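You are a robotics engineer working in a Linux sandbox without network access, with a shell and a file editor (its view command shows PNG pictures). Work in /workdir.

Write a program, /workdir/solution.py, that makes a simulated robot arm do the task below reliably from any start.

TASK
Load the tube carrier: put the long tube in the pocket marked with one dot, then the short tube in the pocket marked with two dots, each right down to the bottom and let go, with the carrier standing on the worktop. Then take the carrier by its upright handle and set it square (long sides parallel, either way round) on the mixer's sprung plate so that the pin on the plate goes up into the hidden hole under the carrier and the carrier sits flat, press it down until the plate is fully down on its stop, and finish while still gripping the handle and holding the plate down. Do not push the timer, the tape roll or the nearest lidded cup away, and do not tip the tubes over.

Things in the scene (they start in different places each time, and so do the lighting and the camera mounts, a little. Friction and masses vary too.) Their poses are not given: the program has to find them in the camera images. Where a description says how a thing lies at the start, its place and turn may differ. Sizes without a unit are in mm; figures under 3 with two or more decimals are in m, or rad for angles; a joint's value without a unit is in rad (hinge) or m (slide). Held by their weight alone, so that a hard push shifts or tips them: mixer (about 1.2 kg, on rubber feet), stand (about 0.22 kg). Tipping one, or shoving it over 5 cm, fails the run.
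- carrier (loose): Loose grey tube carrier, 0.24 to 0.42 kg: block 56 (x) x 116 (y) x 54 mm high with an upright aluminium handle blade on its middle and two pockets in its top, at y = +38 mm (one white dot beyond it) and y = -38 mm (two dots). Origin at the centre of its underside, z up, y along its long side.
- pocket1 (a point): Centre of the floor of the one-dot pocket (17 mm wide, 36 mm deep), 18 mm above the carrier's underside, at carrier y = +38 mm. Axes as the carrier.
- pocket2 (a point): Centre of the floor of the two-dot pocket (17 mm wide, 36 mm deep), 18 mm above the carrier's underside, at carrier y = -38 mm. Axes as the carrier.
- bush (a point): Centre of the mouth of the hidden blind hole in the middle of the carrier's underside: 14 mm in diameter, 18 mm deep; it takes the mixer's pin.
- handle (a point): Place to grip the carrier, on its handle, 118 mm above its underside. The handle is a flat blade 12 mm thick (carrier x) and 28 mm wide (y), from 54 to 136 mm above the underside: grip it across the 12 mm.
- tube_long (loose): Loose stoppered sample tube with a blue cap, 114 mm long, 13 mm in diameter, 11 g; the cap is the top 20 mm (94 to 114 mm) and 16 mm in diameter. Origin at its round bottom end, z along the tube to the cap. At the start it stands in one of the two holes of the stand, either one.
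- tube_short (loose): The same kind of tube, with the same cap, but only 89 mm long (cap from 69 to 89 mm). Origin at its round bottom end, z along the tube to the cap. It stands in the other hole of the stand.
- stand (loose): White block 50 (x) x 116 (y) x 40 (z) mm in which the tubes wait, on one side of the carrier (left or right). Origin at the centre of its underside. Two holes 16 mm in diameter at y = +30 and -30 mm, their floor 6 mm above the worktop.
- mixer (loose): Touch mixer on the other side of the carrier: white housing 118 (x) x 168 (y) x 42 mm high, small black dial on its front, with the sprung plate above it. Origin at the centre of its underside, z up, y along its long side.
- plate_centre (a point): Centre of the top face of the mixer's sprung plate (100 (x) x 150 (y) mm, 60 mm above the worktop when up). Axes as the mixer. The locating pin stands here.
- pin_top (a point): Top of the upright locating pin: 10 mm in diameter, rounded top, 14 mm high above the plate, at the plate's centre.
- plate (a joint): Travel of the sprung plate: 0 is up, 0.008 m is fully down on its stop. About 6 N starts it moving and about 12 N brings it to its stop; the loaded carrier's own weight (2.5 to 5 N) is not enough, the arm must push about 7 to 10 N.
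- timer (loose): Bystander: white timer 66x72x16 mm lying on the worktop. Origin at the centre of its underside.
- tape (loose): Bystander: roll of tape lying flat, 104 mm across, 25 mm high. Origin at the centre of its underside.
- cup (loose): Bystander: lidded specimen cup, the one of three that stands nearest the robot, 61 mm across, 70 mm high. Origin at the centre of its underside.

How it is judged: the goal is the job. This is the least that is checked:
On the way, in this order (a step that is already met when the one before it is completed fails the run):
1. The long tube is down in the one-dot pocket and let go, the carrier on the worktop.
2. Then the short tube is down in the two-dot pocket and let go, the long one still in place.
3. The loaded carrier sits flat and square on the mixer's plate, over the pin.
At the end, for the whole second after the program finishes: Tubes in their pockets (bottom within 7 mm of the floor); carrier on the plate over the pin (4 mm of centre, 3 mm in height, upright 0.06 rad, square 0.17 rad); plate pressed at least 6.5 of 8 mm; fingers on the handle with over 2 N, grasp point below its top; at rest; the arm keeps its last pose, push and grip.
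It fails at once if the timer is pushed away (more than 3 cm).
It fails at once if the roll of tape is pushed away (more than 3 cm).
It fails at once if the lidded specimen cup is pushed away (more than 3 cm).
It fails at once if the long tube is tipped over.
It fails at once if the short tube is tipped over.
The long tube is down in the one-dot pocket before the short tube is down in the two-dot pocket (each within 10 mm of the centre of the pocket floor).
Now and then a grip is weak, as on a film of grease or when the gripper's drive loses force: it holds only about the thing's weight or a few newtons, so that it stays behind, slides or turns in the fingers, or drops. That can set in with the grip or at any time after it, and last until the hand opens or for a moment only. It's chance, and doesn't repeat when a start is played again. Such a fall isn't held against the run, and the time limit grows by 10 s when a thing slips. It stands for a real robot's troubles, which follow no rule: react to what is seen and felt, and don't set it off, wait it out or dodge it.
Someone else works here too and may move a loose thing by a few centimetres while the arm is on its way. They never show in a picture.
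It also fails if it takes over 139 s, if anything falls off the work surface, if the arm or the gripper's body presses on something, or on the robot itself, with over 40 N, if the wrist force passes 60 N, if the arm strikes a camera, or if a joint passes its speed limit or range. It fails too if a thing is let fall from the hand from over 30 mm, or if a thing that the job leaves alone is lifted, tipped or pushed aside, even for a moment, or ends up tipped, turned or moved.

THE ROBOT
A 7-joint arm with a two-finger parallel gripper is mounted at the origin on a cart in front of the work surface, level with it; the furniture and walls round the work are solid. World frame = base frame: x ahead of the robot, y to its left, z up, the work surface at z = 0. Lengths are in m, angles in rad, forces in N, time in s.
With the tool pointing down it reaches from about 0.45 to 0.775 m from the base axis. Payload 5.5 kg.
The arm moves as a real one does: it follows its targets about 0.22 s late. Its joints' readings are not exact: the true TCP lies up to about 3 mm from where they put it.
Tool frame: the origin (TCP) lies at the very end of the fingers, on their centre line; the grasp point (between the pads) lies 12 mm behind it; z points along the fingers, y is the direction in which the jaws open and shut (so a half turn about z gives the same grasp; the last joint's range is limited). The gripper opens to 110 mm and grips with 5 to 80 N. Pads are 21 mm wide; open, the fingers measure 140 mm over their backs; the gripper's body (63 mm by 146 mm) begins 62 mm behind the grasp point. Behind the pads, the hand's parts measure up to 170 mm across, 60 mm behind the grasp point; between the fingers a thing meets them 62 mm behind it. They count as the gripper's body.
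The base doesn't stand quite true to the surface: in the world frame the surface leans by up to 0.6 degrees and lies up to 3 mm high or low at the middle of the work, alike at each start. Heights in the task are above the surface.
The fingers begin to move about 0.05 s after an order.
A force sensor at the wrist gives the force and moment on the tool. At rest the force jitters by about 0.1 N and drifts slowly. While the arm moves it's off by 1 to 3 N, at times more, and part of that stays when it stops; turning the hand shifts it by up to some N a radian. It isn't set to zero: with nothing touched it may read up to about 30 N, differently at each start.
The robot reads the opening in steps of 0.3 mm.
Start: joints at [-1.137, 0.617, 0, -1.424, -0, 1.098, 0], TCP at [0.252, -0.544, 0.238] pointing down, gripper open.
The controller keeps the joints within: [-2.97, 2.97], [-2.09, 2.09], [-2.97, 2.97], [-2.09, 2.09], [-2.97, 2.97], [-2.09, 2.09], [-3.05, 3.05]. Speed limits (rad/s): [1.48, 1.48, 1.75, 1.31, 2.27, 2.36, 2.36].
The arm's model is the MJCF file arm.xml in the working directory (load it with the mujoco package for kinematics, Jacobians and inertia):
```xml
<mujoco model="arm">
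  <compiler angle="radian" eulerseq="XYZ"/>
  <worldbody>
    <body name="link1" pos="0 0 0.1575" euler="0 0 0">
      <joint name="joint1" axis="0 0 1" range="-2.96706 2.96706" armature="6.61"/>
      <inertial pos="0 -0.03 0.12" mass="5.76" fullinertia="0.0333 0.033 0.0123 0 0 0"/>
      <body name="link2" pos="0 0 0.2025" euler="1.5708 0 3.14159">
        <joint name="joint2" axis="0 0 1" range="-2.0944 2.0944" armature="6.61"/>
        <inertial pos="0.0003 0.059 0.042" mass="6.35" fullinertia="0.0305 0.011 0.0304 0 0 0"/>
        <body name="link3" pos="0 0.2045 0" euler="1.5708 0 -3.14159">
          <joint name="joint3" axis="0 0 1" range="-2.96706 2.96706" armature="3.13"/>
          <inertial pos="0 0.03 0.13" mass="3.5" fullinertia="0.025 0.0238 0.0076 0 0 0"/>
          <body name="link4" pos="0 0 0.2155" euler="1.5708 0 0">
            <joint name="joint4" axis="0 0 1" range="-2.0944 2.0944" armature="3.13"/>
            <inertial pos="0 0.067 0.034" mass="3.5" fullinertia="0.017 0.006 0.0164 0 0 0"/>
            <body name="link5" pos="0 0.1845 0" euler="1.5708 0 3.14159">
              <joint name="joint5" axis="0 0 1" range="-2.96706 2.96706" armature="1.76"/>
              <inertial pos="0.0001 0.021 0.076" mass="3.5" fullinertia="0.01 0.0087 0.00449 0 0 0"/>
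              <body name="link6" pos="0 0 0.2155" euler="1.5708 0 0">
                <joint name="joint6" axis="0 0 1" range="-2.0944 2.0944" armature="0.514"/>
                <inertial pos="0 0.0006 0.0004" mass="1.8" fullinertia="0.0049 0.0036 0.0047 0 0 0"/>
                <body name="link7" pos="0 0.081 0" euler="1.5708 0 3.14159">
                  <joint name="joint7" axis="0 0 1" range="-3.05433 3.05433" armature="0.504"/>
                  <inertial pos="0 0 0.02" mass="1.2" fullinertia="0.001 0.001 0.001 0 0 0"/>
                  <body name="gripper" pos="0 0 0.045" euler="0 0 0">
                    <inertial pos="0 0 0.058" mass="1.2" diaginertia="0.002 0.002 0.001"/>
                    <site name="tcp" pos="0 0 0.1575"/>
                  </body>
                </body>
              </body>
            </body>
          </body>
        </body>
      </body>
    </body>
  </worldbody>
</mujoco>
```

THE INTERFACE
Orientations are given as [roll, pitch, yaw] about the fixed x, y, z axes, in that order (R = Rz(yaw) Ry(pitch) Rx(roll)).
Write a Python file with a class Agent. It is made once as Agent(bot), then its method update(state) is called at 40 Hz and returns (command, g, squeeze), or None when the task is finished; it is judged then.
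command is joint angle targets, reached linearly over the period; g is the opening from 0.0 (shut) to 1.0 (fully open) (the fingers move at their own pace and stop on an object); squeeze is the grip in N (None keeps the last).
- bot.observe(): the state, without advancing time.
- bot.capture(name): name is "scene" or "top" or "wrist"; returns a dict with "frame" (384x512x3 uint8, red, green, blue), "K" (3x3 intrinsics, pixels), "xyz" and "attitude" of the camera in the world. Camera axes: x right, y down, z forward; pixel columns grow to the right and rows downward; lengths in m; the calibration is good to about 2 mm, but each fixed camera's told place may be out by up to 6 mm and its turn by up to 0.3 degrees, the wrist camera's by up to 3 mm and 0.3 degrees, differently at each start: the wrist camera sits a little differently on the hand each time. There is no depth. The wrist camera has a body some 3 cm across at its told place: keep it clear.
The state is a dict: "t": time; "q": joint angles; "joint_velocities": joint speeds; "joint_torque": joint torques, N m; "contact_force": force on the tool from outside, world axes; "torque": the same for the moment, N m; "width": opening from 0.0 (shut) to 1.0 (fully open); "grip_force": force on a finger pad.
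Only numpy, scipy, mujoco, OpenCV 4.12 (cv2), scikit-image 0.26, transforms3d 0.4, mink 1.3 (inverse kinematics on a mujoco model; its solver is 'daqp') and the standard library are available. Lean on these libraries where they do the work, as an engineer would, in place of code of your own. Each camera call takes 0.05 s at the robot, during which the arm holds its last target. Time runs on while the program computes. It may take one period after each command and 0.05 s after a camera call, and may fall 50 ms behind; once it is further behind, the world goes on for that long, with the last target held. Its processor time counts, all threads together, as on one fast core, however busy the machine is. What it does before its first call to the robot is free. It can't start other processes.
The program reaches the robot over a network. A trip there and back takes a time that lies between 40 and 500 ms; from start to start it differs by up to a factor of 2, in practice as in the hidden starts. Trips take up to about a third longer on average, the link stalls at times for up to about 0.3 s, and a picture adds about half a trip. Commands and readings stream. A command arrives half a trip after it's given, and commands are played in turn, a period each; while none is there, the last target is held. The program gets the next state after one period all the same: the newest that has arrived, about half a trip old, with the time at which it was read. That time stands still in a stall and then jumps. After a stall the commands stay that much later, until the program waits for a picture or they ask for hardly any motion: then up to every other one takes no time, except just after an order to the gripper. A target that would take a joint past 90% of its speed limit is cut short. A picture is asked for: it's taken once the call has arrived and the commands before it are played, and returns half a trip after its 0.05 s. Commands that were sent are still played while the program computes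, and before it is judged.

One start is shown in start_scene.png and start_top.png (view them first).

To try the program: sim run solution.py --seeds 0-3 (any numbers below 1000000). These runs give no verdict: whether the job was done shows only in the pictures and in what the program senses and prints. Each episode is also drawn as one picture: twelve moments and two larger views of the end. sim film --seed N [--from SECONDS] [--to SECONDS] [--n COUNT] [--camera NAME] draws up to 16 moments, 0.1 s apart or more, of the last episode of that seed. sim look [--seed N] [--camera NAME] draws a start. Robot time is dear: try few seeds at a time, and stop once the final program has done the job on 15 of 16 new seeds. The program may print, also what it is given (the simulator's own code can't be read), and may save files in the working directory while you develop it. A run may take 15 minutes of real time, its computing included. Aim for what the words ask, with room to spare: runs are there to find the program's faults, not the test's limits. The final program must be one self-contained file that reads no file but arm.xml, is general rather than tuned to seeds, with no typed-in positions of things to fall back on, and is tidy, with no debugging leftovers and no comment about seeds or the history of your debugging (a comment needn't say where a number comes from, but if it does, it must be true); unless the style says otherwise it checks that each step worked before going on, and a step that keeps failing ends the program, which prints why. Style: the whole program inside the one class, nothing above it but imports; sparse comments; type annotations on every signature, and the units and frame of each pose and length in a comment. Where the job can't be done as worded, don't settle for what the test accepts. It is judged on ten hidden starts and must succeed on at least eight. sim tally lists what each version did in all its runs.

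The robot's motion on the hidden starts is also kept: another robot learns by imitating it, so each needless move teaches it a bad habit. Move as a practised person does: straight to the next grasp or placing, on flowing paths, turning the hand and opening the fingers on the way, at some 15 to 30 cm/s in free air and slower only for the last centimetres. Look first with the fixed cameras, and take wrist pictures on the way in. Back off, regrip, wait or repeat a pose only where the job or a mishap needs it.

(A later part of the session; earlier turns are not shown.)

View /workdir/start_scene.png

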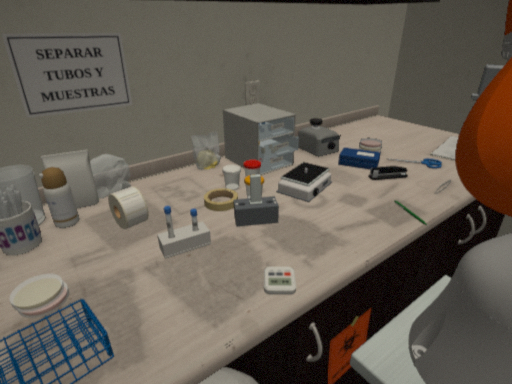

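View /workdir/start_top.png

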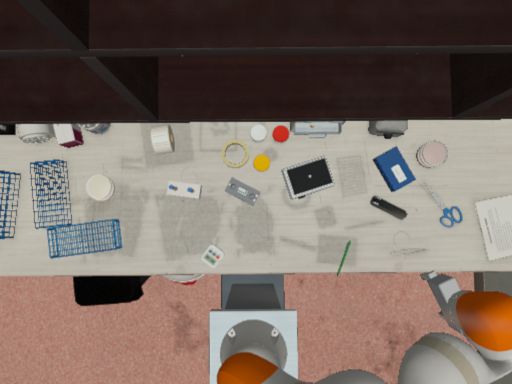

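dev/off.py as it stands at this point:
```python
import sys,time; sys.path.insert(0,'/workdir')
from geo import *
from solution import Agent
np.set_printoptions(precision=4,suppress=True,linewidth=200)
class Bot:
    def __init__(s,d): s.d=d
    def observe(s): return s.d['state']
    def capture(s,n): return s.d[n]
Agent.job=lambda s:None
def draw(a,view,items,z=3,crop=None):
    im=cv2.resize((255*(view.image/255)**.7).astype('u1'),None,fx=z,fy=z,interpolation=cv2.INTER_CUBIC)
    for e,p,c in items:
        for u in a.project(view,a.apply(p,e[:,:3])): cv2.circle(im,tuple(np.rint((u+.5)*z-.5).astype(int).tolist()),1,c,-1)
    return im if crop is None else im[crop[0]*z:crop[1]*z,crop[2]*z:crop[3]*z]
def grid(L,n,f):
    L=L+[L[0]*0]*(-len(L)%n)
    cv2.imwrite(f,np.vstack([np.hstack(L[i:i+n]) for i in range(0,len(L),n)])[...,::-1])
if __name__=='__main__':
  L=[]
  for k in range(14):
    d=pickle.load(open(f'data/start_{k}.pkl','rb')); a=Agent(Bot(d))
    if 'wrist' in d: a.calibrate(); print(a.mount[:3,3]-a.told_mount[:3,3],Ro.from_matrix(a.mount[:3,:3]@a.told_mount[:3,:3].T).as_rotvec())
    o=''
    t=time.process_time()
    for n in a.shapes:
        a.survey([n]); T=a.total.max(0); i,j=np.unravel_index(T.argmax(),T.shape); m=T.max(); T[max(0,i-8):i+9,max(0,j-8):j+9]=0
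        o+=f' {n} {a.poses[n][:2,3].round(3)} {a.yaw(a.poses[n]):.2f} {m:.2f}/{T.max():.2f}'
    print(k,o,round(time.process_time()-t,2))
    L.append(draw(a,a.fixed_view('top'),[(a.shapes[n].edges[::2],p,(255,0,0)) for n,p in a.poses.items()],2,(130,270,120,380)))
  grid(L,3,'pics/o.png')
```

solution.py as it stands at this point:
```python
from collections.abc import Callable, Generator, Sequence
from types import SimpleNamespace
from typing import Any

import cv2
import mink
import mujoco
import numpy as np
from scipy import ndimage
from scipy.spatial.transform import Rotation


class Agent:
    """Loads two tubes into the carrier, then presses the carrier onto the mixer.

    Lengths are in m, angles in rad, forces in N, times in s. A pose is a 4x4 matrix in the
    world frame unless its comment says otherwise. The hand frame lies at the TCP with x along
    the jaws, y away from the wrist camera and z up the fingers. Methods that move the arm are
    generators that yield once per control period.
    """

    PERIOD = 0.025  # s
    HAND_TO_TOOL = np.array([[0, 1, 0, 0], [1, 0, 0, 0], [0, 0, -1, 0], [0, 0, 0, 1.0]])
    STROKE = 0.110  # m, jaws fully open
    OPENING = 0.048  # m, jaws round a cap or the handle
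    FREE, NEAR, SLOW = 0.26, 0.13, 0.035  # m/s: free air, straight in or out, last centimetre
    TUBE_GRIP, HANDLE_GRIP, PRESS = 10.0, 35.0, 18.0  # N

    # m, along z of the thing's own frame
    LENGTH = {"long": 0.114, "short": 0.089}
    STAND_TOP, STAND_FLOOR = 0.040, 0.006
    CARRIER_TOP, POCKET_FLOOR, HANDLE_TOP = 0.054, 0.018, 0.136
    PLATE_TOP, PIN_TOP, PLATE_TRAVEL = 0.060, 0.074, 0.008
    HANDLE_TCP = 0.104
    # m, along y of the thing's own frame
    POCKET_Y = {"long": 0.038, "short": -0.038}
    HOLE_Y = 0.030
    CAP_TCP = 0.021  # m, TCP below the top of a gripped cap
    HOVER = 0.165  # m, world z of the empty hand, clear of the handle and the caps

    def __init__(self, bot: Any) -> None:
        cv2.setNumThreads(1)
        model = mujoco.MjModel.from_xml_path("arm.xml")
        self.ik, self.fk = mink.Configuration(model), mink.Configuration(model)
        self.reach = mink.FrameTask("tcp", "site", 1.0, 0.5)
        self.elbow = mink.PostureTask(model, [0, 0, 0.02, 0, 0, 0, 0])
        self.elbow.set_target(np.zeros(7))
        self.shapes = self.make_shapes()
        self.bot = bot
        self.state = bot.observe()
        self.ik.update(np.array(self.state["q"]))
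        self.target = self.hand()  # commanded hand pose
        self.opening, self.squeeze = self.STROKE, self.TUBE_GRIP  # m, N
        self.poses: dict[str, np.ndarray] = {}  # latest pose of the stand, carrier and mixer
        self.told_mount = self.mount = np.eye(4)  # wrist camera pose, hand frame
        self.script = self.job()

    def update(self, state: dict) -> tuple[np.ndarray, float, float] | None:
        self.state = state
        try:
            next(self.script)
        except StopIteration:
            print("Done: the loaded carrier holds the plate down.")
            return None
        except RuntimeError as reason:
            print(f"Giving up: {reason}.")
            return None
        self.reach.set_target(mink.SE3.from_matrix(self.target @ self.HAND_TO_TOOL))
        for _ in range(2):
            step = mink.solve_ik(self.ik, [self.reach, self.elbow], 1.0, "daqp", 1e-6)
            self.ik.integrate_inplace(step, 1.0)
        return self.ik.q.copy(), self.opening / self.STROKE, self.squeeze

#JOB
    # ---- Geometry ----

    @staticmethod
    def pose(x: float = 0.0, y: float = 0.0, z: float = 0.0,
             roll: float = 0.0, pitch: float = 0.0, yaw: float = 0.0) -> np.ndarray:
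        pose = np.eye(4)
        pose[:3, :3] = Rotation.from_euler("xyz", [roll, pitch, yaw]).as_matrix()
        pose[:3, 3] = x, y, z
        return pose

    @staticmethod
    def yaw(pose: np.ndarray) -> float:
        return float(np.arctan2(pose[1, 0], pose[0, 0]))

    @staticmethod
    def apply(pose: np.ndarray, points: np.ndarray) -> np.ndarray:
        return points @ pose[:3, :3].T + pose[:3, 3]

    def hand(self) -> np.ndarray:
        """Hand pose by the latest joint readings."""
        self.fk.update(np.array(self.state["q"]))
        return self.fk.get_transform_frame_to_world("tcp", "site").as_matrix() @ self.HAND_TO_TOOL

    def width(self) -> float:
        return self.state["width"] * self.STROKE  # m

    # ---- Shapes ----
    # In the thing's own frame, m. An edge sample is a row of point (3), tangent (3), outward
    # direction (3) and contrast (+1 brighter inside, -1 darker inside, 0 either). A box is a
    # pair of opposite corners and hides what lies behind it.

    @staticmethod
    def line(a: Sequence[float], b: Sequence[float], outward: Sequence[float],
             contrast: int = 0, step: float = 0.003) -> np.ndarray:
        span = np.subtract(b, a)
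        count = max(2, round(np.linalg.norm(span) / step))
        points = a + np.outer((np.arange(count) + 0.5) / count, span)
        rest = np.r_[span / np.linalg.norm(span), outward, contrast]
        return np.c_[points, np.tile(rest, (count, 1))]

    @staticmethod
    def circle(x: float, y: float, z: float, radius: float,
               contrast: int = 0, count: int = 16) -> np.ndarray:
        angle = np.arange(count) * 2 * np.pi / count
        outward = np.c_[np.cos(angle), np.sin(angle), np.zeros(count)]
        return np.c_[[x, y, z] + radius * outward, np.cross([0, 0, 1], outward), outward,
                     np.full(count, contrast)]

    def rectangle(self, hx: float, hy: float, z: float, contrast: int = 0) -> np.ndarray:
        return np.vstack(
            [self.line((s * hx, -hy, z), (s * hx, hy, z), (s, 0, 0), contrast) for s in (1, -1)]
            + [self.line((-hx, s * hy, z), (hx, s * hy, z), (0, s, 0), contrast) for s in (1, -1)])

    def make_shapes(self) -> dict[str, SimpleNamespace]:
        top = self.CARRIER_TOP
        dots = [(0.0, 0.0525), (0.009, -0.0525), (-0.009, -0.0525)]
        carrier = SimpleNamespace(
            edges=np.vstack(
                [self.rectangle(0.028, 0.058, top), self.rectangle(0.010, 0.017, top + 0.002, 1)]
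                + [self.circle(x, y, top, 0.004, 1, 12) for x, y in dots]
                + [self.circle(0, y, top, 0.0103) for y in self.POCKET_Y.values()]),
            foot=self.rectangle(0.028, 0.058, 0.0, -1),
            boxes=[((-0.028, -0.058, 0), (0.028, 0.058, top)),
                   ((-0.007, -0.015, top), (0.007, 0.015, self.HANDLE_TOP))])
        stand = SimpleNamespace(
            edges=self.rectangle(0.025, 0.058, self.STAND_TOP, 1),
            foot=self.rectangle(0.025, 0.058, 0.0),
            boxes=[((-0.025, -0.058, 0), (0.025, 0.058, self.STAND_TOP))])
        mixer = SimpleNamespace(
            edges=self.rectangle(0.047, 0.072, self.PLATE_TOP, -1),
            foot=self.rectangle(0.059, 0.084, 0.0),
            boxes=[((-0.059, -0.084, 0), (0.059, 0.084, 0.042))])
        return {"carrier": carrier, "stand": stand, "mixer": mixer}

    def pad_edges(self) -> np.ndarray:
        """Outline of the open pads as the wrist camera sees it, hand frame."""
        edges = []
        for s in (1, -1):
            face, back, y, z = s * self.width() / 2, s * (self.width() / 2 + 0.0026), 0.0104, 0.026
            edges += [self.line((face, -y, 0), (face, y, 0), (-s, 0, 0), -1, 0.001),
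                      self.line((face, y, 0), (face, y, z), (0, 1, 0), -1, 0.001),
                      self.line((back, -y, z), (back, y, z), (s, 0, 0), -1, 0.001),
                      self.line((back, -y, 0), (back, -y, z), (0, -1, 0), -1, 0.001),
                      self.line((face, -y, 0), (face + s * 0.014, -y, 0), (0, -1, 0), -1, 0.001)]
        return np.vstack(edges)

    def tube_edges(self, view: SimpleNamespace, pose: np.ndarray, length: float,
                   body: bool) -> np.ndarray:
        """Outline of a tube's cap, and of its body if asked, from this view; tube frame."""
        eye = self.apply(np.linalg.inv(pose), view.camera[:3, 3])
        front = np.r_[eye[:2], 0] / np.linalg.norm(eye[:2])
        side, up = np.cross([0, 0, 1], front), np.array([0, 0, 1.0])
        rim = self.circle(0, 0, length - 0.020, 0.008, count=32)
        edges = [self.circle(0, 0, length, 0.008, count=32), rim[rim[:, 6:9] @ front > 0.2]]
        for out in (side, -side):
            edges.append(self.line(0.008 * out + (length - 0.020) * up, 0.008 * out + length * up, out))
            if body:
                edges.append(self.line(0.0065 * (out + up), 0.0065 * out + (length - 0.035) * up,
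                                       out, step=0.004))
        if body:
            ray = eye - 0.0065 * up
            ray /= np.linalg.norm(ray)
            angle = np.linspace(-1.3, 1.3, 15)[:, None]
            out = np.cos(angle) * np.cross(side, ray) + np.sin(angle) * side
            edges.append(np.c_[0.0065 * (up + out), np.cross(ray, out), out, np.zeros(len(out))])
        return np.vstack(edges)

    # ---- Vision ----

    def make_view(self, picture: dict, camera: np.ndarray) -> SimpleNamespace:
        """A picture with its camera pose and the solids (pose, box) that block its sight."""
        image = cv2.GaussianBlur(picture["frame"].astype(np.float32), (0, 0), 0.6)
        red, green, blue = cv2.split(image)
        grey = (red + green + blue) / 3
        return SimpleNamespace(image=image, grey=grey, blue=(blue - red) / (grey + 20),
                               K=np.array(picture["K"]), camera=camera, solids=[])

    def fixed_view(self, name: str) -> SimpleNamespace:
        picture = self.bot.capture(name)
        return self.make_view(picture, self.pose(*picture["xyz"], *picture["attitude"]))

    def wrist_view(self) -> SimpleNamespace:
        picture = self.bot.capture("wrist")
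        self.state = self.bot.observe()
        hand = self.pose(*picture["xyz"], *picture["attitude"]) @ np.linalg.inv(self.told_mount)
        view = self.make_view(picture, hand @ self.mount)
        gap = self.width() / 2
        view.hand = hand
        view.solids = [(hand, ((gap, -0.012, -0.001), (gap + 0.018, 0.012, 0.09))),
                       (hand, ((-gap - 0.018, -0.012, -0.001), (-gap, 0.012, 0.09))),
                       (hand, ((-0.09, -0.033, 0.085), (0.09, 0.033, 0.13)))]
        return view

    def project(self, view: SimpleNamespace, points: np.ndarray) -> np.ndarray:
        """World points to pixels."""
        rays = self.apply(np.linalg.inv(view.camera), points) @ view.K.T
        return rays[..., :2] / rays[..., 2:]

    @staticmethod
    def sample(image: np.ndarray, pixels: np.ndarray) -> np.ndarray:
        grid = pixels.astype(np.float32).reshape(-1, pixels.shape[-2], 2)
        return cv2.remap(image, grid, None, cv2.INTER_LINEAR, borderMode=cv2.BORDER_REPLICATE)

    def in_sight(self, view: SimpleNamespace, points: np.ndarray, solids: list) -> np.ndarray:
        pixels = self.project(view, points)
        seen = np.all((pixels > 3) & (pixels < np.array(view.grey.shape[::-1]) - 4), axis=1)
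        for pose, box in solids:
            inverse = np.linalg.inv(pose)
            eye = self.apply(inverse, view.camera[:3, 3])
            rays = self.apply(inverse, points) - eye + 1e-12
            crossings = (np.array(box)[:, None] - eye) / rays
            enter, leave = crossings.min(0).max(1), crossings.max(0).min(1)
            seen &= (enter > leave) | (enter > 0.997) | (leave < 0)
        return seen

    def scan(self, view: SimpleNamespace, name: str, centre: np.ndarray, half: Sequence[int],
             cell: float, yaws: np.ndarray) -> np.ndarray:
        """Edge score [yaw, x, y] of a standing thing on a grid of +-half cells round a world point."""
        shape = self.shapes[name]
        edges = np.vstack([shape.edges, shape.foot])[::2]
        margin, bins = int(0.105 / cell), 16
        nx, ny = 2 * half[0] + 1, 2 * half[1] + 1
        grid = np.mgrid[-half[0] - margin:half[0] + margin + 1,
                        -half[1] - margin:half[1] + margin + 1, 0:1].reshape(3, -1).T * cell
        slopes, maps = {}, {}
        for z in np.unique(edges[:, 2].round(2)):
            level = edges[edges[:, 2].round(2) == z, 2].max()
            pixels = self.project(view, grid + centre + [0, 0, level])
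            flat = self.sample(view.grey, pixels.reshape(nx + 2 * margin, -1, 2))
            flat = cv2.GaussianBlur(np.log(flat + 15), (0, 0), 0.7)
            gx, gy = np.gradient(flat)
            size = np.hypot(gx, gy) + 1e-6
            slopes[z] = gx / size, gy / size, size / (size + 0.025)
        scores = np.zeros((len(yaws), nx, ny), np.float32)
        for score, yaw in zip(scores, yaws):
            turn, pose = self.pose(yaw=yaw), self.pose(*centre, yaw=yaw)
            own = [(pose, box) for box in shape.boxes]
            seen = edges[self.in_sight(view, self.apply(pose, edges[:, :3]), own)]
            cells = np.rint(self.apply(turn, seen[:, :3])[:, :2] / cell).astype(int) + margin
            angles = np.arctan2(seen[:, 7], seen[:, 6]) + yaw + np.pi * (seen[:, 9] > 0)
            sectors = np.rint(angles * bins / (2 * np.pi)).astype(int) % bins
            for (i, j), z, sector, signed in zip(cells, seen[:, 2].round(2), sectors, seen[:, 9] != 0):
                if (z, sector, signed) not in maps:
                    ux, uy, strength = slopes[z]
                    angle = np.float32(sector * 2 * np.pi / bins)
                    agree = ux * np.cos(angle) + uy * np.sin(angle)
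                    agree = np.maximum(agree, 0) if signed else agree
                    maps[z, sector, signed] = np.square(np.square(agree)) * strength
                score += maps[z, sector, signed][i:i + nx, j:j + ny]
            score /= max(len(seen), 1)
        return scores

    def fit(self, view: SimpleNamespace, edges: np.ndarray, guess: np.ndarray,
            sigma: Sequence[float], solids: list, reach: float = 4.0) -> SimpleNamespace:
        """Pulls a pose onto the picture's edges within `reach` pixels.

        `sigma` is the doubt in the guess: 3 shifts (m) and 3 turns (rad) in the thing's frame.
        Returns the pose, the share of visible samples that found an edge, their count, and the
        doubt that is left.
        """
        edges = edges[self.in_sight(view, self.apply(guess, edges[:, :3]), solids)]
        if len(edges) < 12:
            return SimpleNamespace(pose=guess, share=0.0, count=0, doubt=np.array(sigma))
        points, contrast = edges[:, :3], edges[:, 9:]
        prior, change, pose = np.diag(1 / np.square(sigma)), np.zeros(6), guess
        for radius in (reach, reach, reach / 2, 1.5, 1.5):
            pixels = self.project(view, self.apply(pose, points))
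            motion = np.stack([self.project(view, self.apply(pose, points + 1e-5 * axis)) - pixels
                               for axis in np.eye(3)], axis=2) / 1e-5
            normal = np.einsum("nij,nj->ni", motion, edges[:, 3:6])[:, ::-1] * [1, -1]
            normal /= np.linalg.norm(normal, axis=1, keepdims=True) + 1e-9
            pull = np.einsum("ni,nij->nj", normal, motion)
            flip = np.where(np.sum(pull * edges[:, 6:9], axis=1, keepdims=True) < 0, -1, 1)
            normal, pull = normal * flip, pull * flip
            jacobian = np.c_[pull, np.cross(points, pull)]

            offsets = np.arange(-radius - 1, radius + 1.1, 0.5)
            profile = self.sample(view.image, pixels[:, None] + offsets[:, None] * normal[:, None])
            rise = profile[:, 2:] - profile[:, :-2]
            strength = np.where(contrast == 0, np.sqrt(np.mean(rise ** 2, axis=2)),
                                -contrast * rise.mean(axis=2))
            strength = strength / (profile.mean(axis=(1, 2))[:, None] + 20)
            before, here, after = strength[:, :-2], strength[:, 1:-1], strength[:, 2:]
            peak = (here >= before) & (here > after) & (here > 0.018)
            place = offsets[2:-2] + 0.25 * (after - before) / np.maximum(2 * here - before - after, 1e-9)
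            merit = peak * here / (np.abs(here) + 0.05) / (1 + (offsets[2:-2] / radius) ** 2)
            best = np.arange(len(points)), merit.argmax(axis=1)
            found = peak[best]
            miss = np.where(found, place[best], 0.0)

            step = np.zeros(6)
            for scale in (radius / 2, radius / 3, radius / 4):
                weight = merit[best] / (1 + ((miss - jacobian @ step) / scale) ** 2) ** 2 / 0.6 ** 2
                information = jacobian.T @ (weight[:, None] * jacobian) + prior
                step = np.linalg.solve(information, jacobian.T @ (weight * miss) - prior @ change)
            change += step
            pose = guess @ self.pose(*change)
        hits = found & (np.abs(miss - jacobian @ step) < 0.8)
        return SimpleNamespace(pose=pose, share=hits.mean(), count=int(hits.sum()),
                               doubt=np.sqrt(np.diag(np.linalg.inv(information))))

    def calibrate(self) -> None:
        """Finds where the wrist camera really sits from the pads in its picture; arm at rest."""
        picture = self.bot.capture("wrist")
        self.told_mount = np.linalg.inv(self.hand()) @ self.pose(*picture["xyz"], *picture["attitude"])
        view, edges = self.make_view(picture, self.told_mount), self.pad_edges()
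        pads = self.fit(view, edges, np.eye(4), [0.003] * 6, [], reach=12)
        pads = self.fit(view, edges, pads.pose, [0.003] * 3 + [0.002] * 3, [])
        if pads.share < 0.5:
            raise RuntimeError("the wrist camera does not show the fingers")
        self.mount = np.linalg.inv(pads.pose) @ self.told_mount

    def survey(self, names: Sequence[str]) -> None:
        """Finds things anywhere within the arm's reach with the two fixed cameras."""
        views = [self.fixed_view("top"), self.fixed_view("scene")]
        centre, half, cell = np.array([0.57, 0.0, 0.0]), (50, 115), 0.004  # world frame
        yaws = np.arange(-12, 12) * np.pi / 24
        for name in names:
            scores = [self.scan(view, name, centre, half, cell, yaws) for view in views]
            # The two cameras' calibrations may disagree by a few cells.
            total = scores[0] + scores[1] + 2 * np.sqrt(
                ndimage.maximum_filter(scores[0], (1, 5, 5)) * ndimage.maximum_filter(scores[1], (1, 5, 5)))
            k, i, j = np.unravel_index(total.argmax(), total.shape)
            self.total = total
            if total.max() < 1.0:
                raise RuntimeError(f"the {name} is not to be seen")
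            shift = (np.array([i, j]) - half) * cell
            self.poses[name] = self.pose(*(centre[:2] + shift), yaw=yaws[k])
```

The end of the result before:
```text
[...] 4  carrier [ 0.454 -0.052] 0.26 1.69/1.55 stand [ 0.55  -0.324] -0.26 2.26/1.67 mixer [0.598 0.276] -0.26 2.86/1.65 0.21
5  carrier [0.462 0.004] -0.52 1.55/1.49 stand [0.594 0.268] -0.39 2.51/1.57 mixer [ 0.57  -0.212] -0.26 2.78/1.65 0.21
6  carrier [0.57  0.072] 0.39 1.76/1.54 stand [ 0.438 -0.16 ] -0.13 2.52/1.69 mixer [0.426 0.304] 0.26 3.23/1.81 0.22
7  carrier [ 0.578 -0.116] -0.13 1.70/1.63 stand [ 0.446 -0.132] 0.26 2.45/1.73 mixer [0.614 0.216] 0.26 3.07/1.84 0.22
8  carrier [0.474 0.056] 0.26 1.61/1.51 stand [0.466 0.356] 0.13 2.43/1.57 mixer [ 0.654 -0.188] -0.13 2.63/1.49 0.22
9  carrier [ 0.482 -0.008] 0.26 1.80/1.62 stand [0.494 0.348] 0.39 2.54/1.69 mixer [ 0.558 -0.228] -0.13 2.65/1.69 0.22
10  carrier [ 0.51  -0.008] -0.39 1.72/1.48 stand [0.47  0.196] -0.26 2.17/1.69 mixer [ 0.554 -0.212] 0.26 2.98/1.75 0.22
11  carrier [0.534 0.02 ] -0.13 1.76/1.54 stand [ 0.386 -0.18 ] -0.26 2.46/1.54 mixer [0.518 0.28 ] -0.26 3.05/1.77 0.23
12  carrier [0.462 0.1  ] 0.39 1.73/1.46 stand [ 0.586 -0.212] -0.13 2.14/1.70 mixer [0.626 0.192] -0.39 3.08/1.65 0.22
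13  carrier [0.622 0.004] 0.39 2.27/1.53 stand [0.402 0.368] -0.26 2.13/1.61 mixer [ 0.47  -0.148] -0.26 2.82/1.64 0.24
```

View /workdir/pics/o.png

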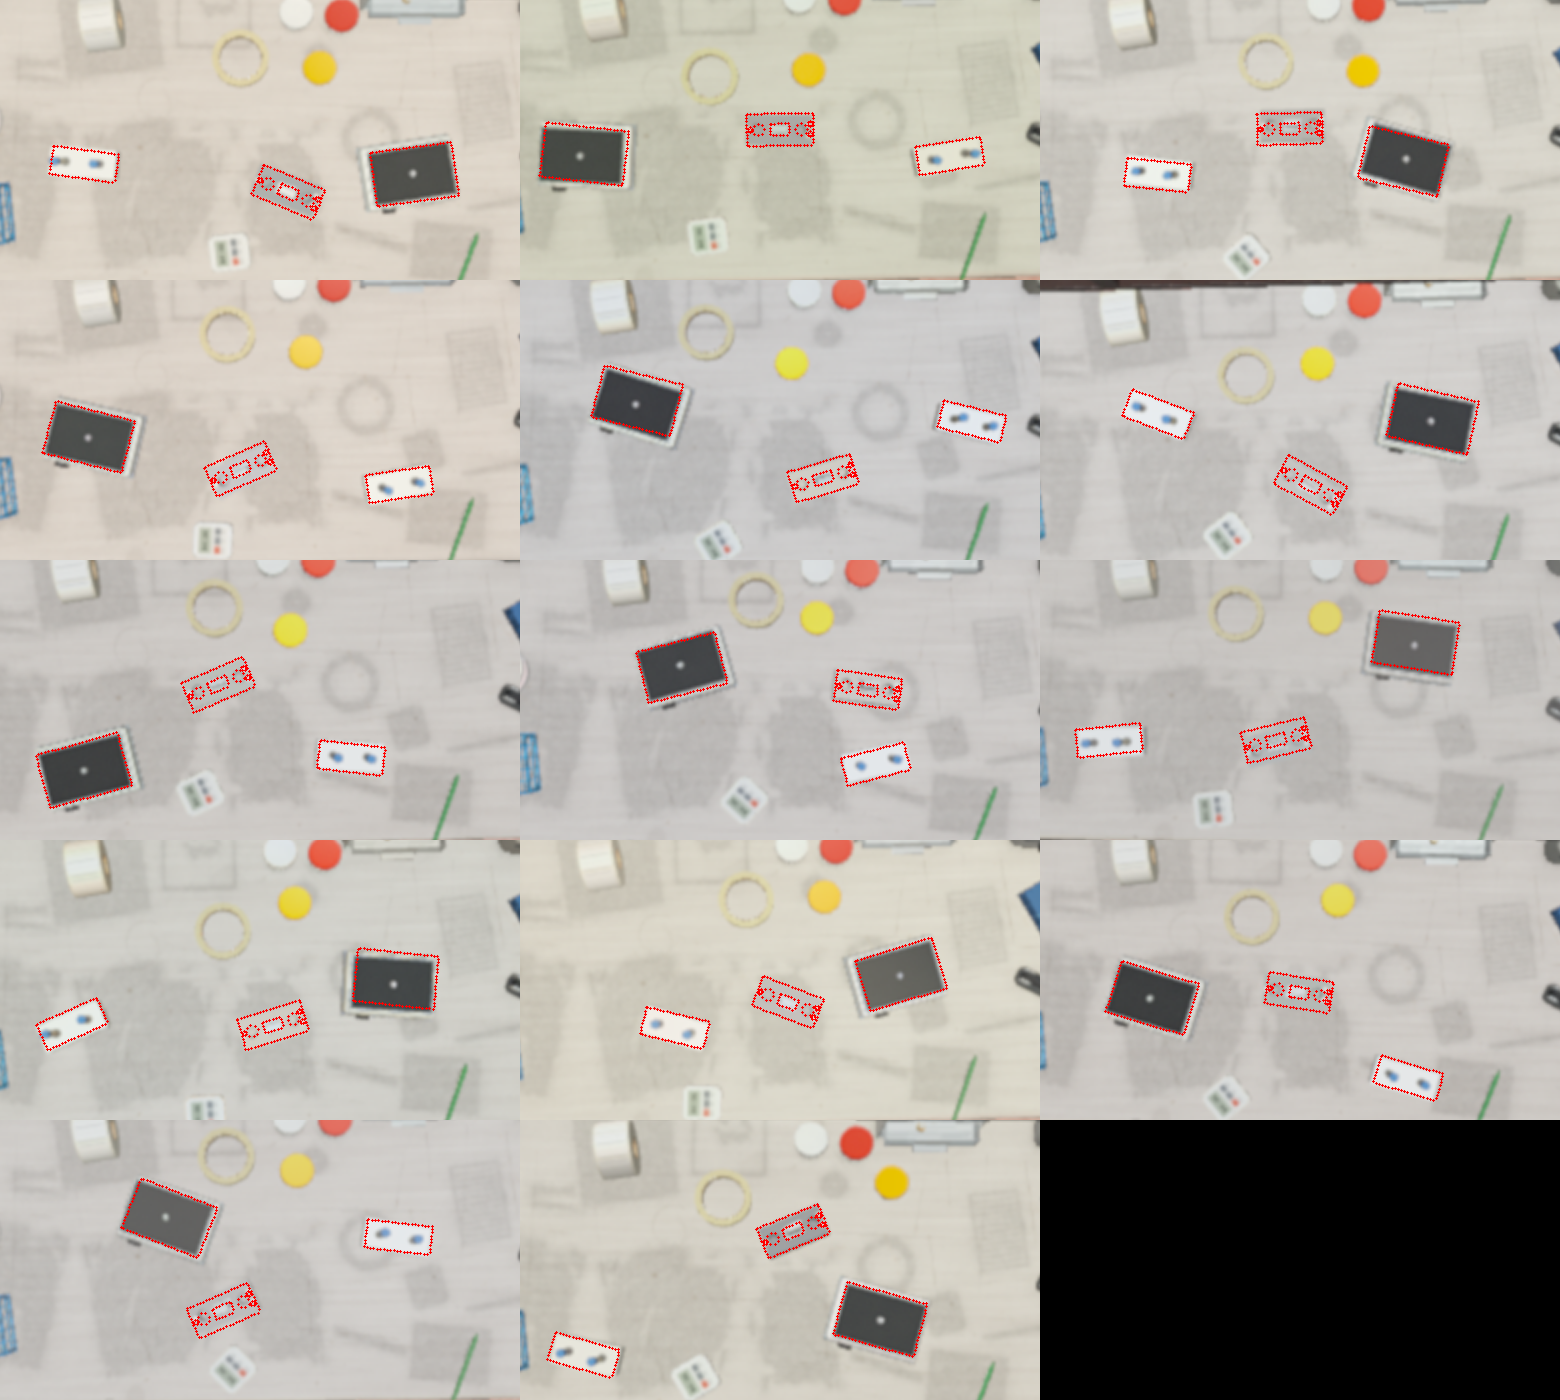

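```bash
cd /workdir; cat > dev/job.txt <<'E'
    # ---- The job ----

    def job(self) -> Generator:
        self.survey(["mixer", "stand", "carrier"])
        self.calibrate()
        for tube in ("long", "short"):
            yield from self.persist(f"load the {tube} tube", self.load, tube)
        yield from self.persist("press the carrier onto the mixer", self.mix)

    def persist(self, what: str, attempt: Callable[..., Generator], *args: str) -> Generator:
        """Repeats a step, which returns what went wrong or None."""
        for _ in range(4):
            mishap = yield from attempt(*args)
            if mishap is None:
                return
            print(f"{self.state['t']:.1f} s: {mishap}.")
        raise RuntimeError(f"could not {what}")

    def load(self, tube: str) -> Generator:
        return (yield from self.pick_tube(tube)) or (yield from self.place_tube(tube))

    def pick_tube(self, tube: str) -> Generator:
        self.opening = self.OPENING
        view = yield from self.approach("stand", 0.0, self.HOVER, 0.145)
        cap = self.find_in_stand(view, tube)
        if cap is None:
            return f"the {tube} tube is not in the stand"
        grasp = self.facing(cap) @ self.pose(z=-self.CAP_TCP)
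        if not (yield from self.grasp(grasp, 0.035, self.TUBE_GRIP, 0.016)):
            return f"the fingers missed the {tube} tube"
        self.held = self.pose(z=self.CAP_TCP)
        self.held_boxes = [((-0.009, -0.009, -self.LENGTH[tube]), (0.009, 0.009, 0))]
        return None

    def place_tube(self, tube: str) -> Generator:
        length, y = self.LENGTH[tube], self.POCKET_Y[tube]
        hang = length - self.CAP_TCP  # m, tube bottom below the TCP
        for _ in range(3):
            view = yield from self.approach("carrier", y, self.HANDLE_TOP + 0.012 + hang, 0.070 + hang)
            if view is None or not self.find_in_hand(view, length):
                yield from self.release()
                return f"the {tube} tube slipped out of the fingers"
            pocket = self.facing(self.poses["carrier"] @ self.pose(0, y, self.POCKET_FLOOR))
            down = pocket @ self.pose(z=length) @ np.linalg.inv(self.held)
            level = self.clear_of_cabinet(self.raised(down, self.target[2, 3] - down[2, 3]))
            bump = yield from self.travel(
                [(level, self.NEAR), (self.raised(down, 0.055), 0.2), (self.raised(down, 0.005), 0.075),
                 (self.raised(down, -0.0008), 0.015)], limit=6.0, settle=True)
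            if self.dropped():
                yield from self.release()
                return f"the {tube} tube slipped out of the fingers"
            if bump is None or bump[2, 3] - down[2, 3] < 0.022:
                yield from self.release()
                self.loaded.append(tube)
                return None
            print(f"{self.state['t']:.1f} s: the {tube} tube met the pocket's rim.")
        raise RuntimeError(f"the {tube} tube does not go into its pocket")

    def mix(self) -> Generator:
        view = yield from self.approach("carrier", 0.0, self.HOVER, 0.145)
        for tube in self.loaded:
            if not self.in_pocket(view, tube):
                raise RuntimeError(f"the {tube} tube is not down in its pocket")
        grasp = self.facing(self.poses["carrier"]) @ self.pose(z=self.HANDLE_TCP)
        if not (yield from self.grasp(grasp, 0.045, self.HANDLE_GRIP, 0.012)):
            return "the fingers missed the handle"
        self.held = np.linalg.inv(grasp) @ self.poses["carrier"]
        self.held_boxes = [((-0.030, -0.060, -0.002), (0.030, 0.060, self.CARRIER_TOP + 0.002)),
                           ((-0.012, -0.052, 0.05), (0.012, 0.052, self.HANDLE_TOP))]
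        for _ in range(3):
            height = self.PIN_TOP + 0.012 + self.HANDLE_TCP
            view = yield from self.approach("mixer", 0.0, height, height - 0.005)
            if view is None or not self.find_carrier_in_hand(view):
                yield from self.release()
                return "the carrier slipped out of the fingers"
            plate = self.facing(self.poses["mixer"] @ self.pose(z=self.PLATE_TOP))
            if self.held[0, 0] < 0:
                plate = plate @ self.pose(yaw=np.pi)
            if (yield from self.seat(plate @ np.linalg.inv(self.held))):
                return None
            print(f"{self.state['t']:.1f} s: the pin did not enter the carrier.")
        raise RuntimeError("the pin does not go into the carrier")

    def seat(self, seated: np.ndarray) -> Generator:
        """Lowers the hand to `seated`, where the carrier meets the plate, and presses on."""
        zero = yield from self.mean_force(0.15)
        above = self.PIN_TOP - self.PLATE_TOP
        level = self.raised(seated, max(self.target[2, 3] - seated[2, 3], above + 0.008))
        yield from self.travel([(level, self.SLOW), (self.raised(seated, above), self.SLOW)])
        free = above + 0.002
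        z, t0 = above, self.state["t"]
        for _ in range(240):
            push = self.state["contact_force"][2] - zero[2]
            here = self.hand()[2, 3] - seated[2, 3]
            if push < 3.0:
                free = min(free, here)
            if push > 15:
                break
            z = max(z - 0.012 * self.PERIOD, min(z - 0.001 * self.PERIOD, free - 0.0075))
            self.target = self.raised(seated, z)
            yield
        print('free', free, 'z', z, 'here', here)
        yield from self.wait(2.0)
        return True

    # ---- Motion ----

    @staticmethod
    def raised(pose: np.ndarray, rise: float) -> np.ndarray:
        pose = pose.copy()
        pose[2, 3] += rise
        return pose

    def facing(self, pose: np.ndarray) -> np.ndarray:
        """The upright pose at this place, or its half turn, whichever suits the last joint."""
        middle = np.arctan2(pose[1, 3], pose[0, 3]) + np.pi / 2
        yaws = self.yaw(pose) + np.pi * np.arange(-2, 3)
        yaws = yaws[np.abs(yaws - middle) < 2.95]
        yaw = yaws[np.abs(yaws - self.polar(self.target)[5]).argmin()]
        return self.pose(*pose[:3, 3], yaw=yaw)

    @staticmethod
    def clear_of_cabinet(pose: np.ndarray) -> np.ndarray:
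        """Draws a high hand pose back so that the wrist passes the wall cabinet's lower edge."""
        edge_x, edge_z, wrist_rise, wrist_radius = 0.71, 0.55, 0.2835, 0.092  # m, world frame
        pose = pose.copy()
        gap = max(edge_z - wrist_rise - pose[2, 3], 0.0)
        if gap < wrist_radius:
            pose[0, 3] = min(pose[0, 3], edge_x - np.sqrt(wrist_radius ** 2 - gap ** 2))
        return pose

    @staticmethod
    def polar(pose: np.ndarray) -> np.ndarray:
        """Radius, bearing, height, roll, pitch and yaw, the yaw within the last joint's turn."""
        x, y, z = pose[:3, 3]
        roll, pitch, yaw = Rotation.from_matrix(pose[:3, :3]).as_euler("xyz")
        bearing = np.arctan2(y, x)
        low = bearing - np.pi / 2
        return np.array([np.hypot(x, y), bearing, z, roll, pitch, low + (yaw - low) % (2 * np.pi)])

    def wait(self, duration: float) -> Generator:
        for _ in range(round(duration / self.PERIOD)):
            yield

    def mean_force(self, duration: float) -> Generator:
        readings = []
        for _ in self.wait(duration):
            readings.append(self.state["contact_force"])
            yield
        return np.mean(readings, axis=0)

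    def dropped(self) -> bool:
        return self.held is not None and self.width() < 0.008

    def travel(self, legs: Sequence[tuple[np.ndarray, float]], blend: float = 0.45,
               limit: float = 20.0, settle: bool = False) -> Generator:
        """One smooth move through (hand pose, speed) legs, its corners rounded over `blend` s.

        Brakes if the held thing is lost. If the force changes by over `limit` it goes back to
        the hand pose at which that was felt and returns this pose.
        """
        knots, times = [self.polar(self.target)], [0.0]
        for pose, speed in legs:
            knot = self.polar(pose)
            step = knot - knots[-1]
            distance = np.linalg.norm(step[:3] * [1, (knot[0] + knots[-1][0]) / 2, 1])
            times.append(times[-1] + max(distance / speed, np.linalg.norm(step[3:]), 1e-3))
            knots.append(knot)
        window = np.hanning(round(blend / self.PERIOD) + 2)[1:-1]
        clock = np.arange(1 - len(window), times[-1] / self.PERIOD + len(window)) * self.PERIOD
        zero, end = np.array(self.state["contact_force"]), times[-1]
        for tick in range(1, len(clock) + 60):
            moments = np.minimum((tick - np.arange(len(window))) * self.PERIOD, end)
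            radius, bearing, z, *angles = [
                np.average(np.interp(moments, times, column), weights=window)
                for column in np.transpose(knots)]
            self.target = self.pose(radius * np.cos(bearing), radius * np.sin(bearing), z, *angles)
            yield
            if np.linalg.norm(self.state["contact_force"] - zero) > limit:
                self.target = self.hand()
                return self.target
            if self.dropped():
                end = min(end, tick * self.PERIOD)
            if moments[-1] >= end and (
                    not settle or np.linalg.norm((self.hand() - self.target)[:3, 3]) < 0.001):
                break
        return None

    def approach(self, name: str, y: float, height: float, clear: float) -> Generator:
        """Brings the TCP to `height` over the point `y` of a thing and finds the thing from there.

        The hand first rises straight to `clear`. Heights are above the worktop. Returns the wrist
        view, or None if the held thing was lost on the way.
        """
        for _ in range(4):
            aim = self.poses[name] @ self.pose(0, y, height)
            goal = self.clear_of_cabinet(self.facing(aim))
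            legs = []
            way = goal[:3, 3] - self.target[:3, 3]
            if way[2] > height - clear:
                legs.append((self.raised(self.target, way[2] - height + clear), 0.2))
                shoulder = self.target.copy()
                shoulder[:3, 3] += way * min(1.0, 0.03 / (np.linalg.norm(way[:2]) + 1e-9))
                shoulder[2, 3] = goal[2, 3]
                legs.append((self.clear_of_cabinet(shoulder), self.FREE))
            bump = yield from self.travel(legs + [(goal, self.FREE)], blend=0.55)
            if bump is not None:
                raise RuntimeError(f"something is in the way to the {name}")
            if self.dropped():
                return None
            yield from self.wait(0.1)
            view = self.wrist_view()
            if self.dropped():
                return None
            if not self.locate(view, name):
                self.survey([name])
            elif np.linalg.norm((self.poses[name] @ self.pose(0, y, height) - aim)[:2, 3]) < 0.025:
                return view
        raise RuntimeError(f"the {name} cannot be found from close by")

    def grasp(self, pose: np.ndarray, rise: float, squeeze: float, size: float) -> Generator:
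        """Comes down the last `rise` onto a hand pose and grips; true if `size` is in the jaws."""
        legs = [(self.raised(pose, rise), self.NEAR), (self.raised(pose, 0.008), self.NEAR), (pose, 0.05)]
        if (yield from self.travel(legs, limit=10.0)) is not None:
            return False
        yield from self.wait(0.1)
        self.opening, self.squeeze = 0.0, squeeze
        for _ in self.wait(2.0):
            yield
            if self.state["grip_force"] > 0.5 * squeeze or self.width() < size / 2:
                break
        if abs(self.width() - size) < 0.002:
            return True
        yield from self.release()
        return False

    def release(self) -> Generator:
        self.held, self.held_boxes, self.opening = None, [], self.OPENING
        yield from self.wait(0.15)

E
cat > dev/vis.txt <<'E'
    def survey(self, names: Sequence[str]) -> None:
        """Finds things anywhere within the arm's reach with the two fixed cameras."""
        views = [self.fixed_view("top"), self.fixed_view("scene")]
        centre, half, cell = np.array([0.56, 0.0, 0.0]), (62, 135), 0.0035  # world frame
        yaws = np.arange(-18, 18) * np.pi / 36
        places = np.moveaxis(np.mgrid[-half[0]:half[0] + 1, -half[1]:half[1] + 1, 0:1][..., 0], 0, -1)
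        places = places * cell + centre
        for name in names:
            top, scene = (self.scan(view, name, centre, half, cell, yaws) for view in views)
            # The two cameras' calibrations may disagree by a few cells.
            total = top + scene + 2 * np.sqrt(ndimage.maximum_filter(top, (1, 5, 5))
                                              * ndimage.maximum_filter(scene, (1, 5, 5)))
            if name == "carrier":  # its sides look dark from the scene camera
                tone = self.sample(views[1].grey, self.project(views[1], places + [0, 0, 0.025]))
                total += np.clip(1 - ndimage.uniform_filter(tone, 9) / np.median(tone), 0, 0.5)
            for other, pose in self.poses.items():
                if other != name:
                    inside = np.abs(self.apply(np.linalg.inv(pose), places)[..., :2])
                    total[:, np.all(inside < np.add(self.shapes[other].boxes[0][1][:2], 0.015), axis=2)] = 0
            self.total = total
            k, i, j = np.unravel_index(total.argmax(), total.shape)
            if total.max() < 1.2:
                raise RuntimeError(f"the {name} is not to be seen")
            self.poses[name] = self.pose(*places[i, j], yaw=yaws[k])

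    def locate(self, view: SimpleNamespace, name: str) -> bool:
        """Finds a standing thing near its last known pose in a wrist view."""
        shape, last = self.shapes[name], self.poses[name]
        half, cell = (35, 35), 0.002
        yaws = self.yaw(last) + np.arange(-12, 13) * 0.05
        scores = self.scan(view, name, last[:3, 3], half, cell, yaws)
        k, i, j = np.unravel_index(scores.argmax(), scores.shape)
        place = last[:3, 3] + np.array([i - half[0], j - half[1], 0]) * cell
        fits = []
        for turn in (0.0, np.pi) if name == "carrier" and not self.loaded else (0.0,):
            pose = self.pose(*place, yaw=yaws[k] + turn)
            solids = view.solids + [(pose, box) for box in shape.boxes]
            fits.append(self.fit(view, shape.edges, pose, [0.005] * 3 + [0.002, 0.002, 0.05], solids))
        best = fits[np.argmax([fit.share for fit in fits])]
        self.note(name, view, shape.edges, best, [f.share for f in fits], scores.max())
        if best.share < 0.55 or best.doubt[:2].max() > 0.0015:
            return False
        self.poses[name] = self.pose(*best.pose[:3, 3], yaw=self.yaw(best.pose))
        return True

    def find_cap(self, view: SimpleNamespace, guess: np.ndarray, lean: float) -> SimpleNamespace:
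        """Fits the cap of a standing tube within `lean` (m) sideways of the guessed tube pose."""
        shifts = np.mgrid[-lean:lean:15j, -lean:lean:15j, 0:1].reshape(3, -1).T[:, None]
        outline = self.tube_edges(view, guess, 0.0)
        solids = view.solids
        inner, outer = (
            self.sample(view.blue, self.project(view, shifts + self.apply(
                guess, outline[:, :3] + side * outline[:, 6:9]))) for side in (-0.001, 0.001))
        blueness = inner.mean(axis=1)
        best = (blueness - outer.mean(axis=1)).argmax()
        start = self.pose(*shifts[best, 0]) @ guess
        fit = self.fit(view, outline, start, [0.002, 0.002, 0.0005, 0.02, 0.02, 1e-4], solids, 2.5)
        fit.blueness = blueness[best]
        self.note('cap', view, outline, fit, fit.blueness, (fit.pose-guess)[:3,3])
        if fit.blueness < 0.2:
            fit.share = 0.0
        return fit

    def find_in_stand(self, view: SimpleNamespace, tube: str) -> np.ndarray | None:
        """Pose of a tube in the stand, told from the other by the size and place of the caps."""
        waiting = [tube] + [other for other in self.LENGTH if other != tube and other not in self.loaded]
        orders = []
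        for side in (1, -1):
            orders.append([
                self.find_cap(view, self.poses["stand"] @ self.pose(
                    0, hole * self.HOLE_Y, self.STAND_FLOOR + self.LENGTH[name]), 0.007)
                for name, hole in zip(waiting, (side, -side))])
        best = orders[np.argmax([sum(fit.share for fit in order) for order in orders])][0]
        return best.pose if best.share > 0.5 else None

    def in_pocket(self, view: SimpleNamespace, tube: str) -> bool:
        guess = self.pose(0, self.POCKET_Y[tube], self.POCKET_FLOOR + self.LENGTH[tube])
        return self.find_cap(view, self.poses["carrier"] @ guess, 0.012).share > 0.4

    def find_in_hand(self, view: SimpleNamespace, length: float) -> bool:
        """Measures how the held tube sits in the fingers, where it may have slid or turned."""
        fingers, sigma = view.solids[:3], [0.0005, 0.002, 0.001, 0.05, 0.005, 1e-4]
        best = None
        for slide in (0, -4, 4, -8, 8, -12, 12, -16, 16, -20, 20):
            for roll in (0.0, 0.12, -0.12):
                guess = view.hand @ self.held @ self.pose(z=slide / 1000, roll=roll)
                fit = self.fit(view, self.tube_edges(view, guess, length), guess, sigma, fingers, 5.0)
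                if best is None or fit.count > best.count:
                    best = fit
            if best.share > 0.7:
                break
        self.note('held', view, self.tube_edges(view, best.pose, length), best, slide, self.polar(np.linalg.inv(view.hand) @ best.pose)[3:5], (np.linalg.inv(view.hand) @ best.pose)[:3,3])
        if best.share < 0.35:
            return False
        self.held = np.linalg.inv(view.hand) @ best.pose
        return True

    def find_carrier_in_hand(self, view: SimpleNamespace) -> bool:
        """Measures how the carrier hangs in the fingers, where it may have slid or turned."""
        shape, best = self.shapes["carrier"], None
        grip = self.pose(z=self.HANDLE_TCP + 0.012)  # carrier frame
        edges = shape.edges - np.r_[grip[:3, 3], np.zeros(7)]
        sigma = [0.0005, 0.002, 0.003, 0.03, 0.004, 0.004]
        for slide in (0, -7, -14, -21, -28):
            for roll in (0.0, 0.07, -0.07):
                guess = view.hand @ self.held @ grip @ self.pose(z=slide / 1000, roll=roll)
                solids = view.solids[:3] + [(guess @ np.linalg.inv(grip), self.held_boxes[1])]
                fit = self.fit(view, edges, guess, sigma, solids, 5.0)
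                if best is None or fit.count > best.count:
                    best = fit
            if best.share > 0.7:
                break
        held = np.linalg.inv(view.hand) @ best.pose @ np.linalg.inv(grip)
        self.note('heldc', view, edges, best, slide, self.polar(held)[3:5], held[:3,3])
        if best.share < 0.4:
            return False
        self.held = held
        return True

    def note(self, *a: Any) -> None:
        pass
E
python - <<'E'
s=open('solution.py').read()
s=s.replace('#JOB\n',open('dev/job.txt').read())
s=s[:s.index('    def survey(')]+open('dev/vis.txt').read()
a=s.index('    def tube_edges('); b=s.index('    # ---- Vision')
s=s[:a]+'''    def tube_edges(self, view: SimpleNamespace, pose: np.ndarray, length: float) -> np.ndarray:
        """Outline of a tube from this view, of its cap alone if `length` is 0.

        The tube frame lies at the top of the cap, z up the tube.
        """
        eye = self.apply(np.linalg.inv(pose), view.camera[:3, 3])
        front = np.r_[eye[:2], 0] / np.linalg.norm(eye[:2])
        side, up = np.cross([0, 0, 1], front), np.array([0, 0, 1.0])
        rim = self.circle(0, 0, -0.020, 0.008, count=32)
        edges = [self.circle(0, 0, 0, 0.008, count=32), rim[rim[:, 6:9] @ eye > 0.010]]
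        if np.linalg.norm(eye[:2]) > 0.03:
            edges += [self.line(0.008 * out - 0.020 * up, 0.008 * out, out) for out in (side, -side)]
        if length:
            tip = (0.0065 - length) * up
            edges += [self.line(0.0065 * out + tip, 0.0065 * out - 0.035 * up, out, step=0.004)
                      for out in (side, -side)]
            ray = (eye - tip) / np.linalg.norm(eye - tip)
            angle = np.linspace(-1.3, 1.3, 15)[:, None]
            out = np.cos(angle) * np.cross(ray, side) * -1 + np.sin(angle) * side
            edges.append(np.c_[tip + 0.0065 * out, np.cross(ray, out), out, np.zeros(len(out))])
        return np.vstack(edges)

'''.replace('np.cross(ray, side) * -1','np.cross(side, ray)')+s[b:]
s=s.replace('''        self.script = self.job()
''','''        self.held: np.ndarray | None = None  # pose of the held thing, hand frame
        self.held_boxes: list = []  # what it hides, in its own frame
        self.loaded: list[str] = []
        self.script = self.job()
''')
s=s.replace('''0.033, 0.13)))]
''','''0.033, 0.13)))]
        view.solids += [(hand @ self.held, box) for box in self.held_boxes]
''')
s=s.replace('''        self.ik, self.fk =''','''        model.jnt_range[:] += [0.025, -0.025]
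        self.ik, self.fk =''').replace('"site", 1.0, 0.5)','"site", 1.0, 0.05)').replace('[0, 0, 0.02, 0, 0, 0, 0]','[0, 0, 0.01, 0, 0, 0, 0]').replace('"daqp", 1e-6','"daqp", 1e-7')
s=s.replace('''            slopes[z] = gx / size, gy / size, size / (size + 0.025)
''','''            strength = size / (size + 0.025)
            if view.solids:
                seen = self.in_sight(view, grid + centre + [0, 0, level], view.solids)
                strength = np.where(ndimage.binary_erosion(seen.reshape(size.shape)), strength, 0)
            slopes[z] = gx / size, gy / size, strength
''')
open('solution.py','w').write(s)
E
cat > dev/wrap.py <<'E'
import sys, pickle, time, os, glob, numpy as np, cv2, importlib.util
sp=importlib.util.spec_from_file_location('sol','/workdir/solution.py'); sol=importlib.util.module_from_spec(sp); sp.loader.exec_module(sol)
np.set_printoptions(precision=4,suppress=True,linewidth=200)
class Bot:
    def __init__(s,b): s.b=b; s.pics=[]
    def observe(s): return s.b.observe()
    def capture(s,n):
        c=s.b.capture(n); s.pics.append((n,c,s.b.observe())); return c
class Agent(sol.Agent):
    def __init__(s,bot):
        s.log=[]; s.notes=[]; super().__init__(Bot(bot))
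    def note(s,name,view,edges,fit,*a):
        s.notes.append((len(s.bot.pics)-1,name,s.project(view,s.apply(fit.pose,edges[:,:3])),fit.share))
        print(f"  {s.state['t']:.1f} {name} {fit.pose[:3,3]} {s.yaw(fit.pose):.3f} share {fit.share:.2f}/{fit.count} d{(fit.doubt[:3]*1000).round(1)}",*[np.round(x,4) for x in a])
    def update(s,st):
        t=time.process_time()
        try: r=super().update(st)
        except Exception:
            import traceback; print(traceback.format_exc()); r=None
        s.log.append(np.r_[st['t'],s.target[:3,3],s.hand()[:3,3],st['contact_force'],s.opening,s.width(),st['grip_force'],time.process_time()-t,st['q']])
        if r is None:
            f=f'/workdir/data/run_{int(time.time()*10)%1000000}.pkl'; print(f)
            pickle.dump((np.array(s.log),s.bot.pics,s.notes),open(f,'wb'))
        return r
E
cat > dev/show.py <<'E'
import sys,pickle,cv2,numpy as np
L=[]
for f in sys.argv[1:]:
  log,pics,notes=pickle.load(open(f'/workdir/data/run_{f}.pkl','rb'))
  for i,(n,c,st) in enumerate(pics):
    if i<3: continue
    im=cv2.resize((255*(c['frame']/255.)**.7).astype('u1'),None,fx=2,fy=2,interpolation=cv2.INTER_CUBIC)
    for k,name,px,sh in notes:
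        if k==i and sh>.3:
            for u in px: cv2.circle(im,tuple(np.rint((u+.5)*2-.5).astype(int).tolist()),1,(255,0,0) if sh>.65 else (255,255,0),-1)
    im=im[:680,270:790].copy() if n=='wrist' else cv2.resize(im[150:650,200:800],(520,680))
    cv2.putText(im,f"{i} {st['t']:.1f}",(5,20),0,.7,(0,255,0),2); L.append(im)
n=3 if len(L)<=6 else 4
L+=[L[0]*0]*(-len(L)%n)
cv2.imwrite('/workdir/pics/o.png',np.vstack([np.hstack(L[i:i+n]) for i in range(0,len(L),n)])[...,::-1])
E
python - <<'E'
s=open('/workdir/dev/off.py').read()
open('/workdir/dev/off.py','w').write(s.replace("for n in a.shapes:","for n in ['mixer','stand','carrier']:"))
E
python dev/off.py
```

```text
[ 0.0014 -0.0018 -0.0016] [ 0.0002 -0.0007 -0.0019]
0  mixer [ 0.511 -0.231] 0.17 2.97/1.79 stand [0.525 0.35 ] -0.09 2.28/1.47 carrier [ 0.476 -0.014] -0.35 2.58/1.68 0.69
[-0.0015 -0.0014 -0.0014] [ 0.0008  0.0003 -0.0025]
1  mixer [0.518 0.36 ] -0.09 3.23/1.85 stand [ 0.501 -0.276] 0.17 2.04/1.42 carrier [0.553 0.021] 0.00 2.71/1.84 0.7
2  mixer [ 0.511 -0.158] -0.35 3.13/1.80 stand [0.497 0.284] -0.17 2.23/1.53 carrier [0.578 0.042] 0.00 2.46/1.77 0.7
3  mixer [0.525 0.329] -0.26 3.13/1.81 stand [ 0.431 -0.224] 0.17 2.14/1.39 carrier [0.458 0.06 ] 0.44 2.13/1.66 0.68
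4  mixer [0.595 0.276] -0.35 2.93/1.72 stand [ 0.553 -0.326] -0.26 2.22/1.56 carrier [ 0.455 -0.052] 0.26 2.10/1.75 0.67
5  mixer [ 0.57 -0.21] -0.26 2.71/1.63 stand [0.595 0.27 ] -0.44 2.53/1.57 carrier [0.462 0.007] -0.61 2.08/1.71 0.65
6  mixer [0.427 0.304] 0.26 3.24/1.89 stand [ 0.438 -0.158] -0.09 2.56/1.73 carrier [0.57  0.074] 0.35 2.24/1.59 0.7
7  mixer [0.616 0.217] 0.26 3.21/1.90 stand [ 0.448 -0.136] 0.26 2.45/1.73 carrier [ 0.581 -0.116] -0.09 2.24/1.74 0.67
8  mixer [ 0.655 -0.186] -0.09 2.72/1.46 stand [0.466 0.357] 0.09 2.47/1.49 carrier [0.473 0.056] 0.26 1.94/1.60 0.66
9  mixer [ 0.557 -0.231] -0.09 2.68/1.80 stand [0.494 0.347] 0.35 2.60/1.69 carrier [ 0.483 -0.01 ] 0.26 2.13/1.54 0.65
10  mixer [ 0.553 -0.21 ] 0.26 2.94/1.84 stand [0.469 0.196] -0.35 2.24/1.55 carrier [ 0.511 -0.01 ] -0.44 2.20/1.64 0.68
11  mixer [0.518 0.28 ] -0.26 3.00/1.75 stand [ 0.385 -0.178] -0.26 2.45/1.62 carrier [0.536 0.024] -0.09 2.37/1.81 0.67
12  mixer [0.626 0.192] -0.35 3.12/1.71 stand [ 0.584 -0.214] -0.17 2.12/1.66 carrier [0.462 0.098] 0.44 2.12/1.76 0.67
13  mixer [ 0.473 -0.147] -0.26 2.76/1.62 stand [0.403 0.368] -0.26 2.11/1.49 carrier [0.623 0.004] 0.44 2.78/1.89 0.67
```

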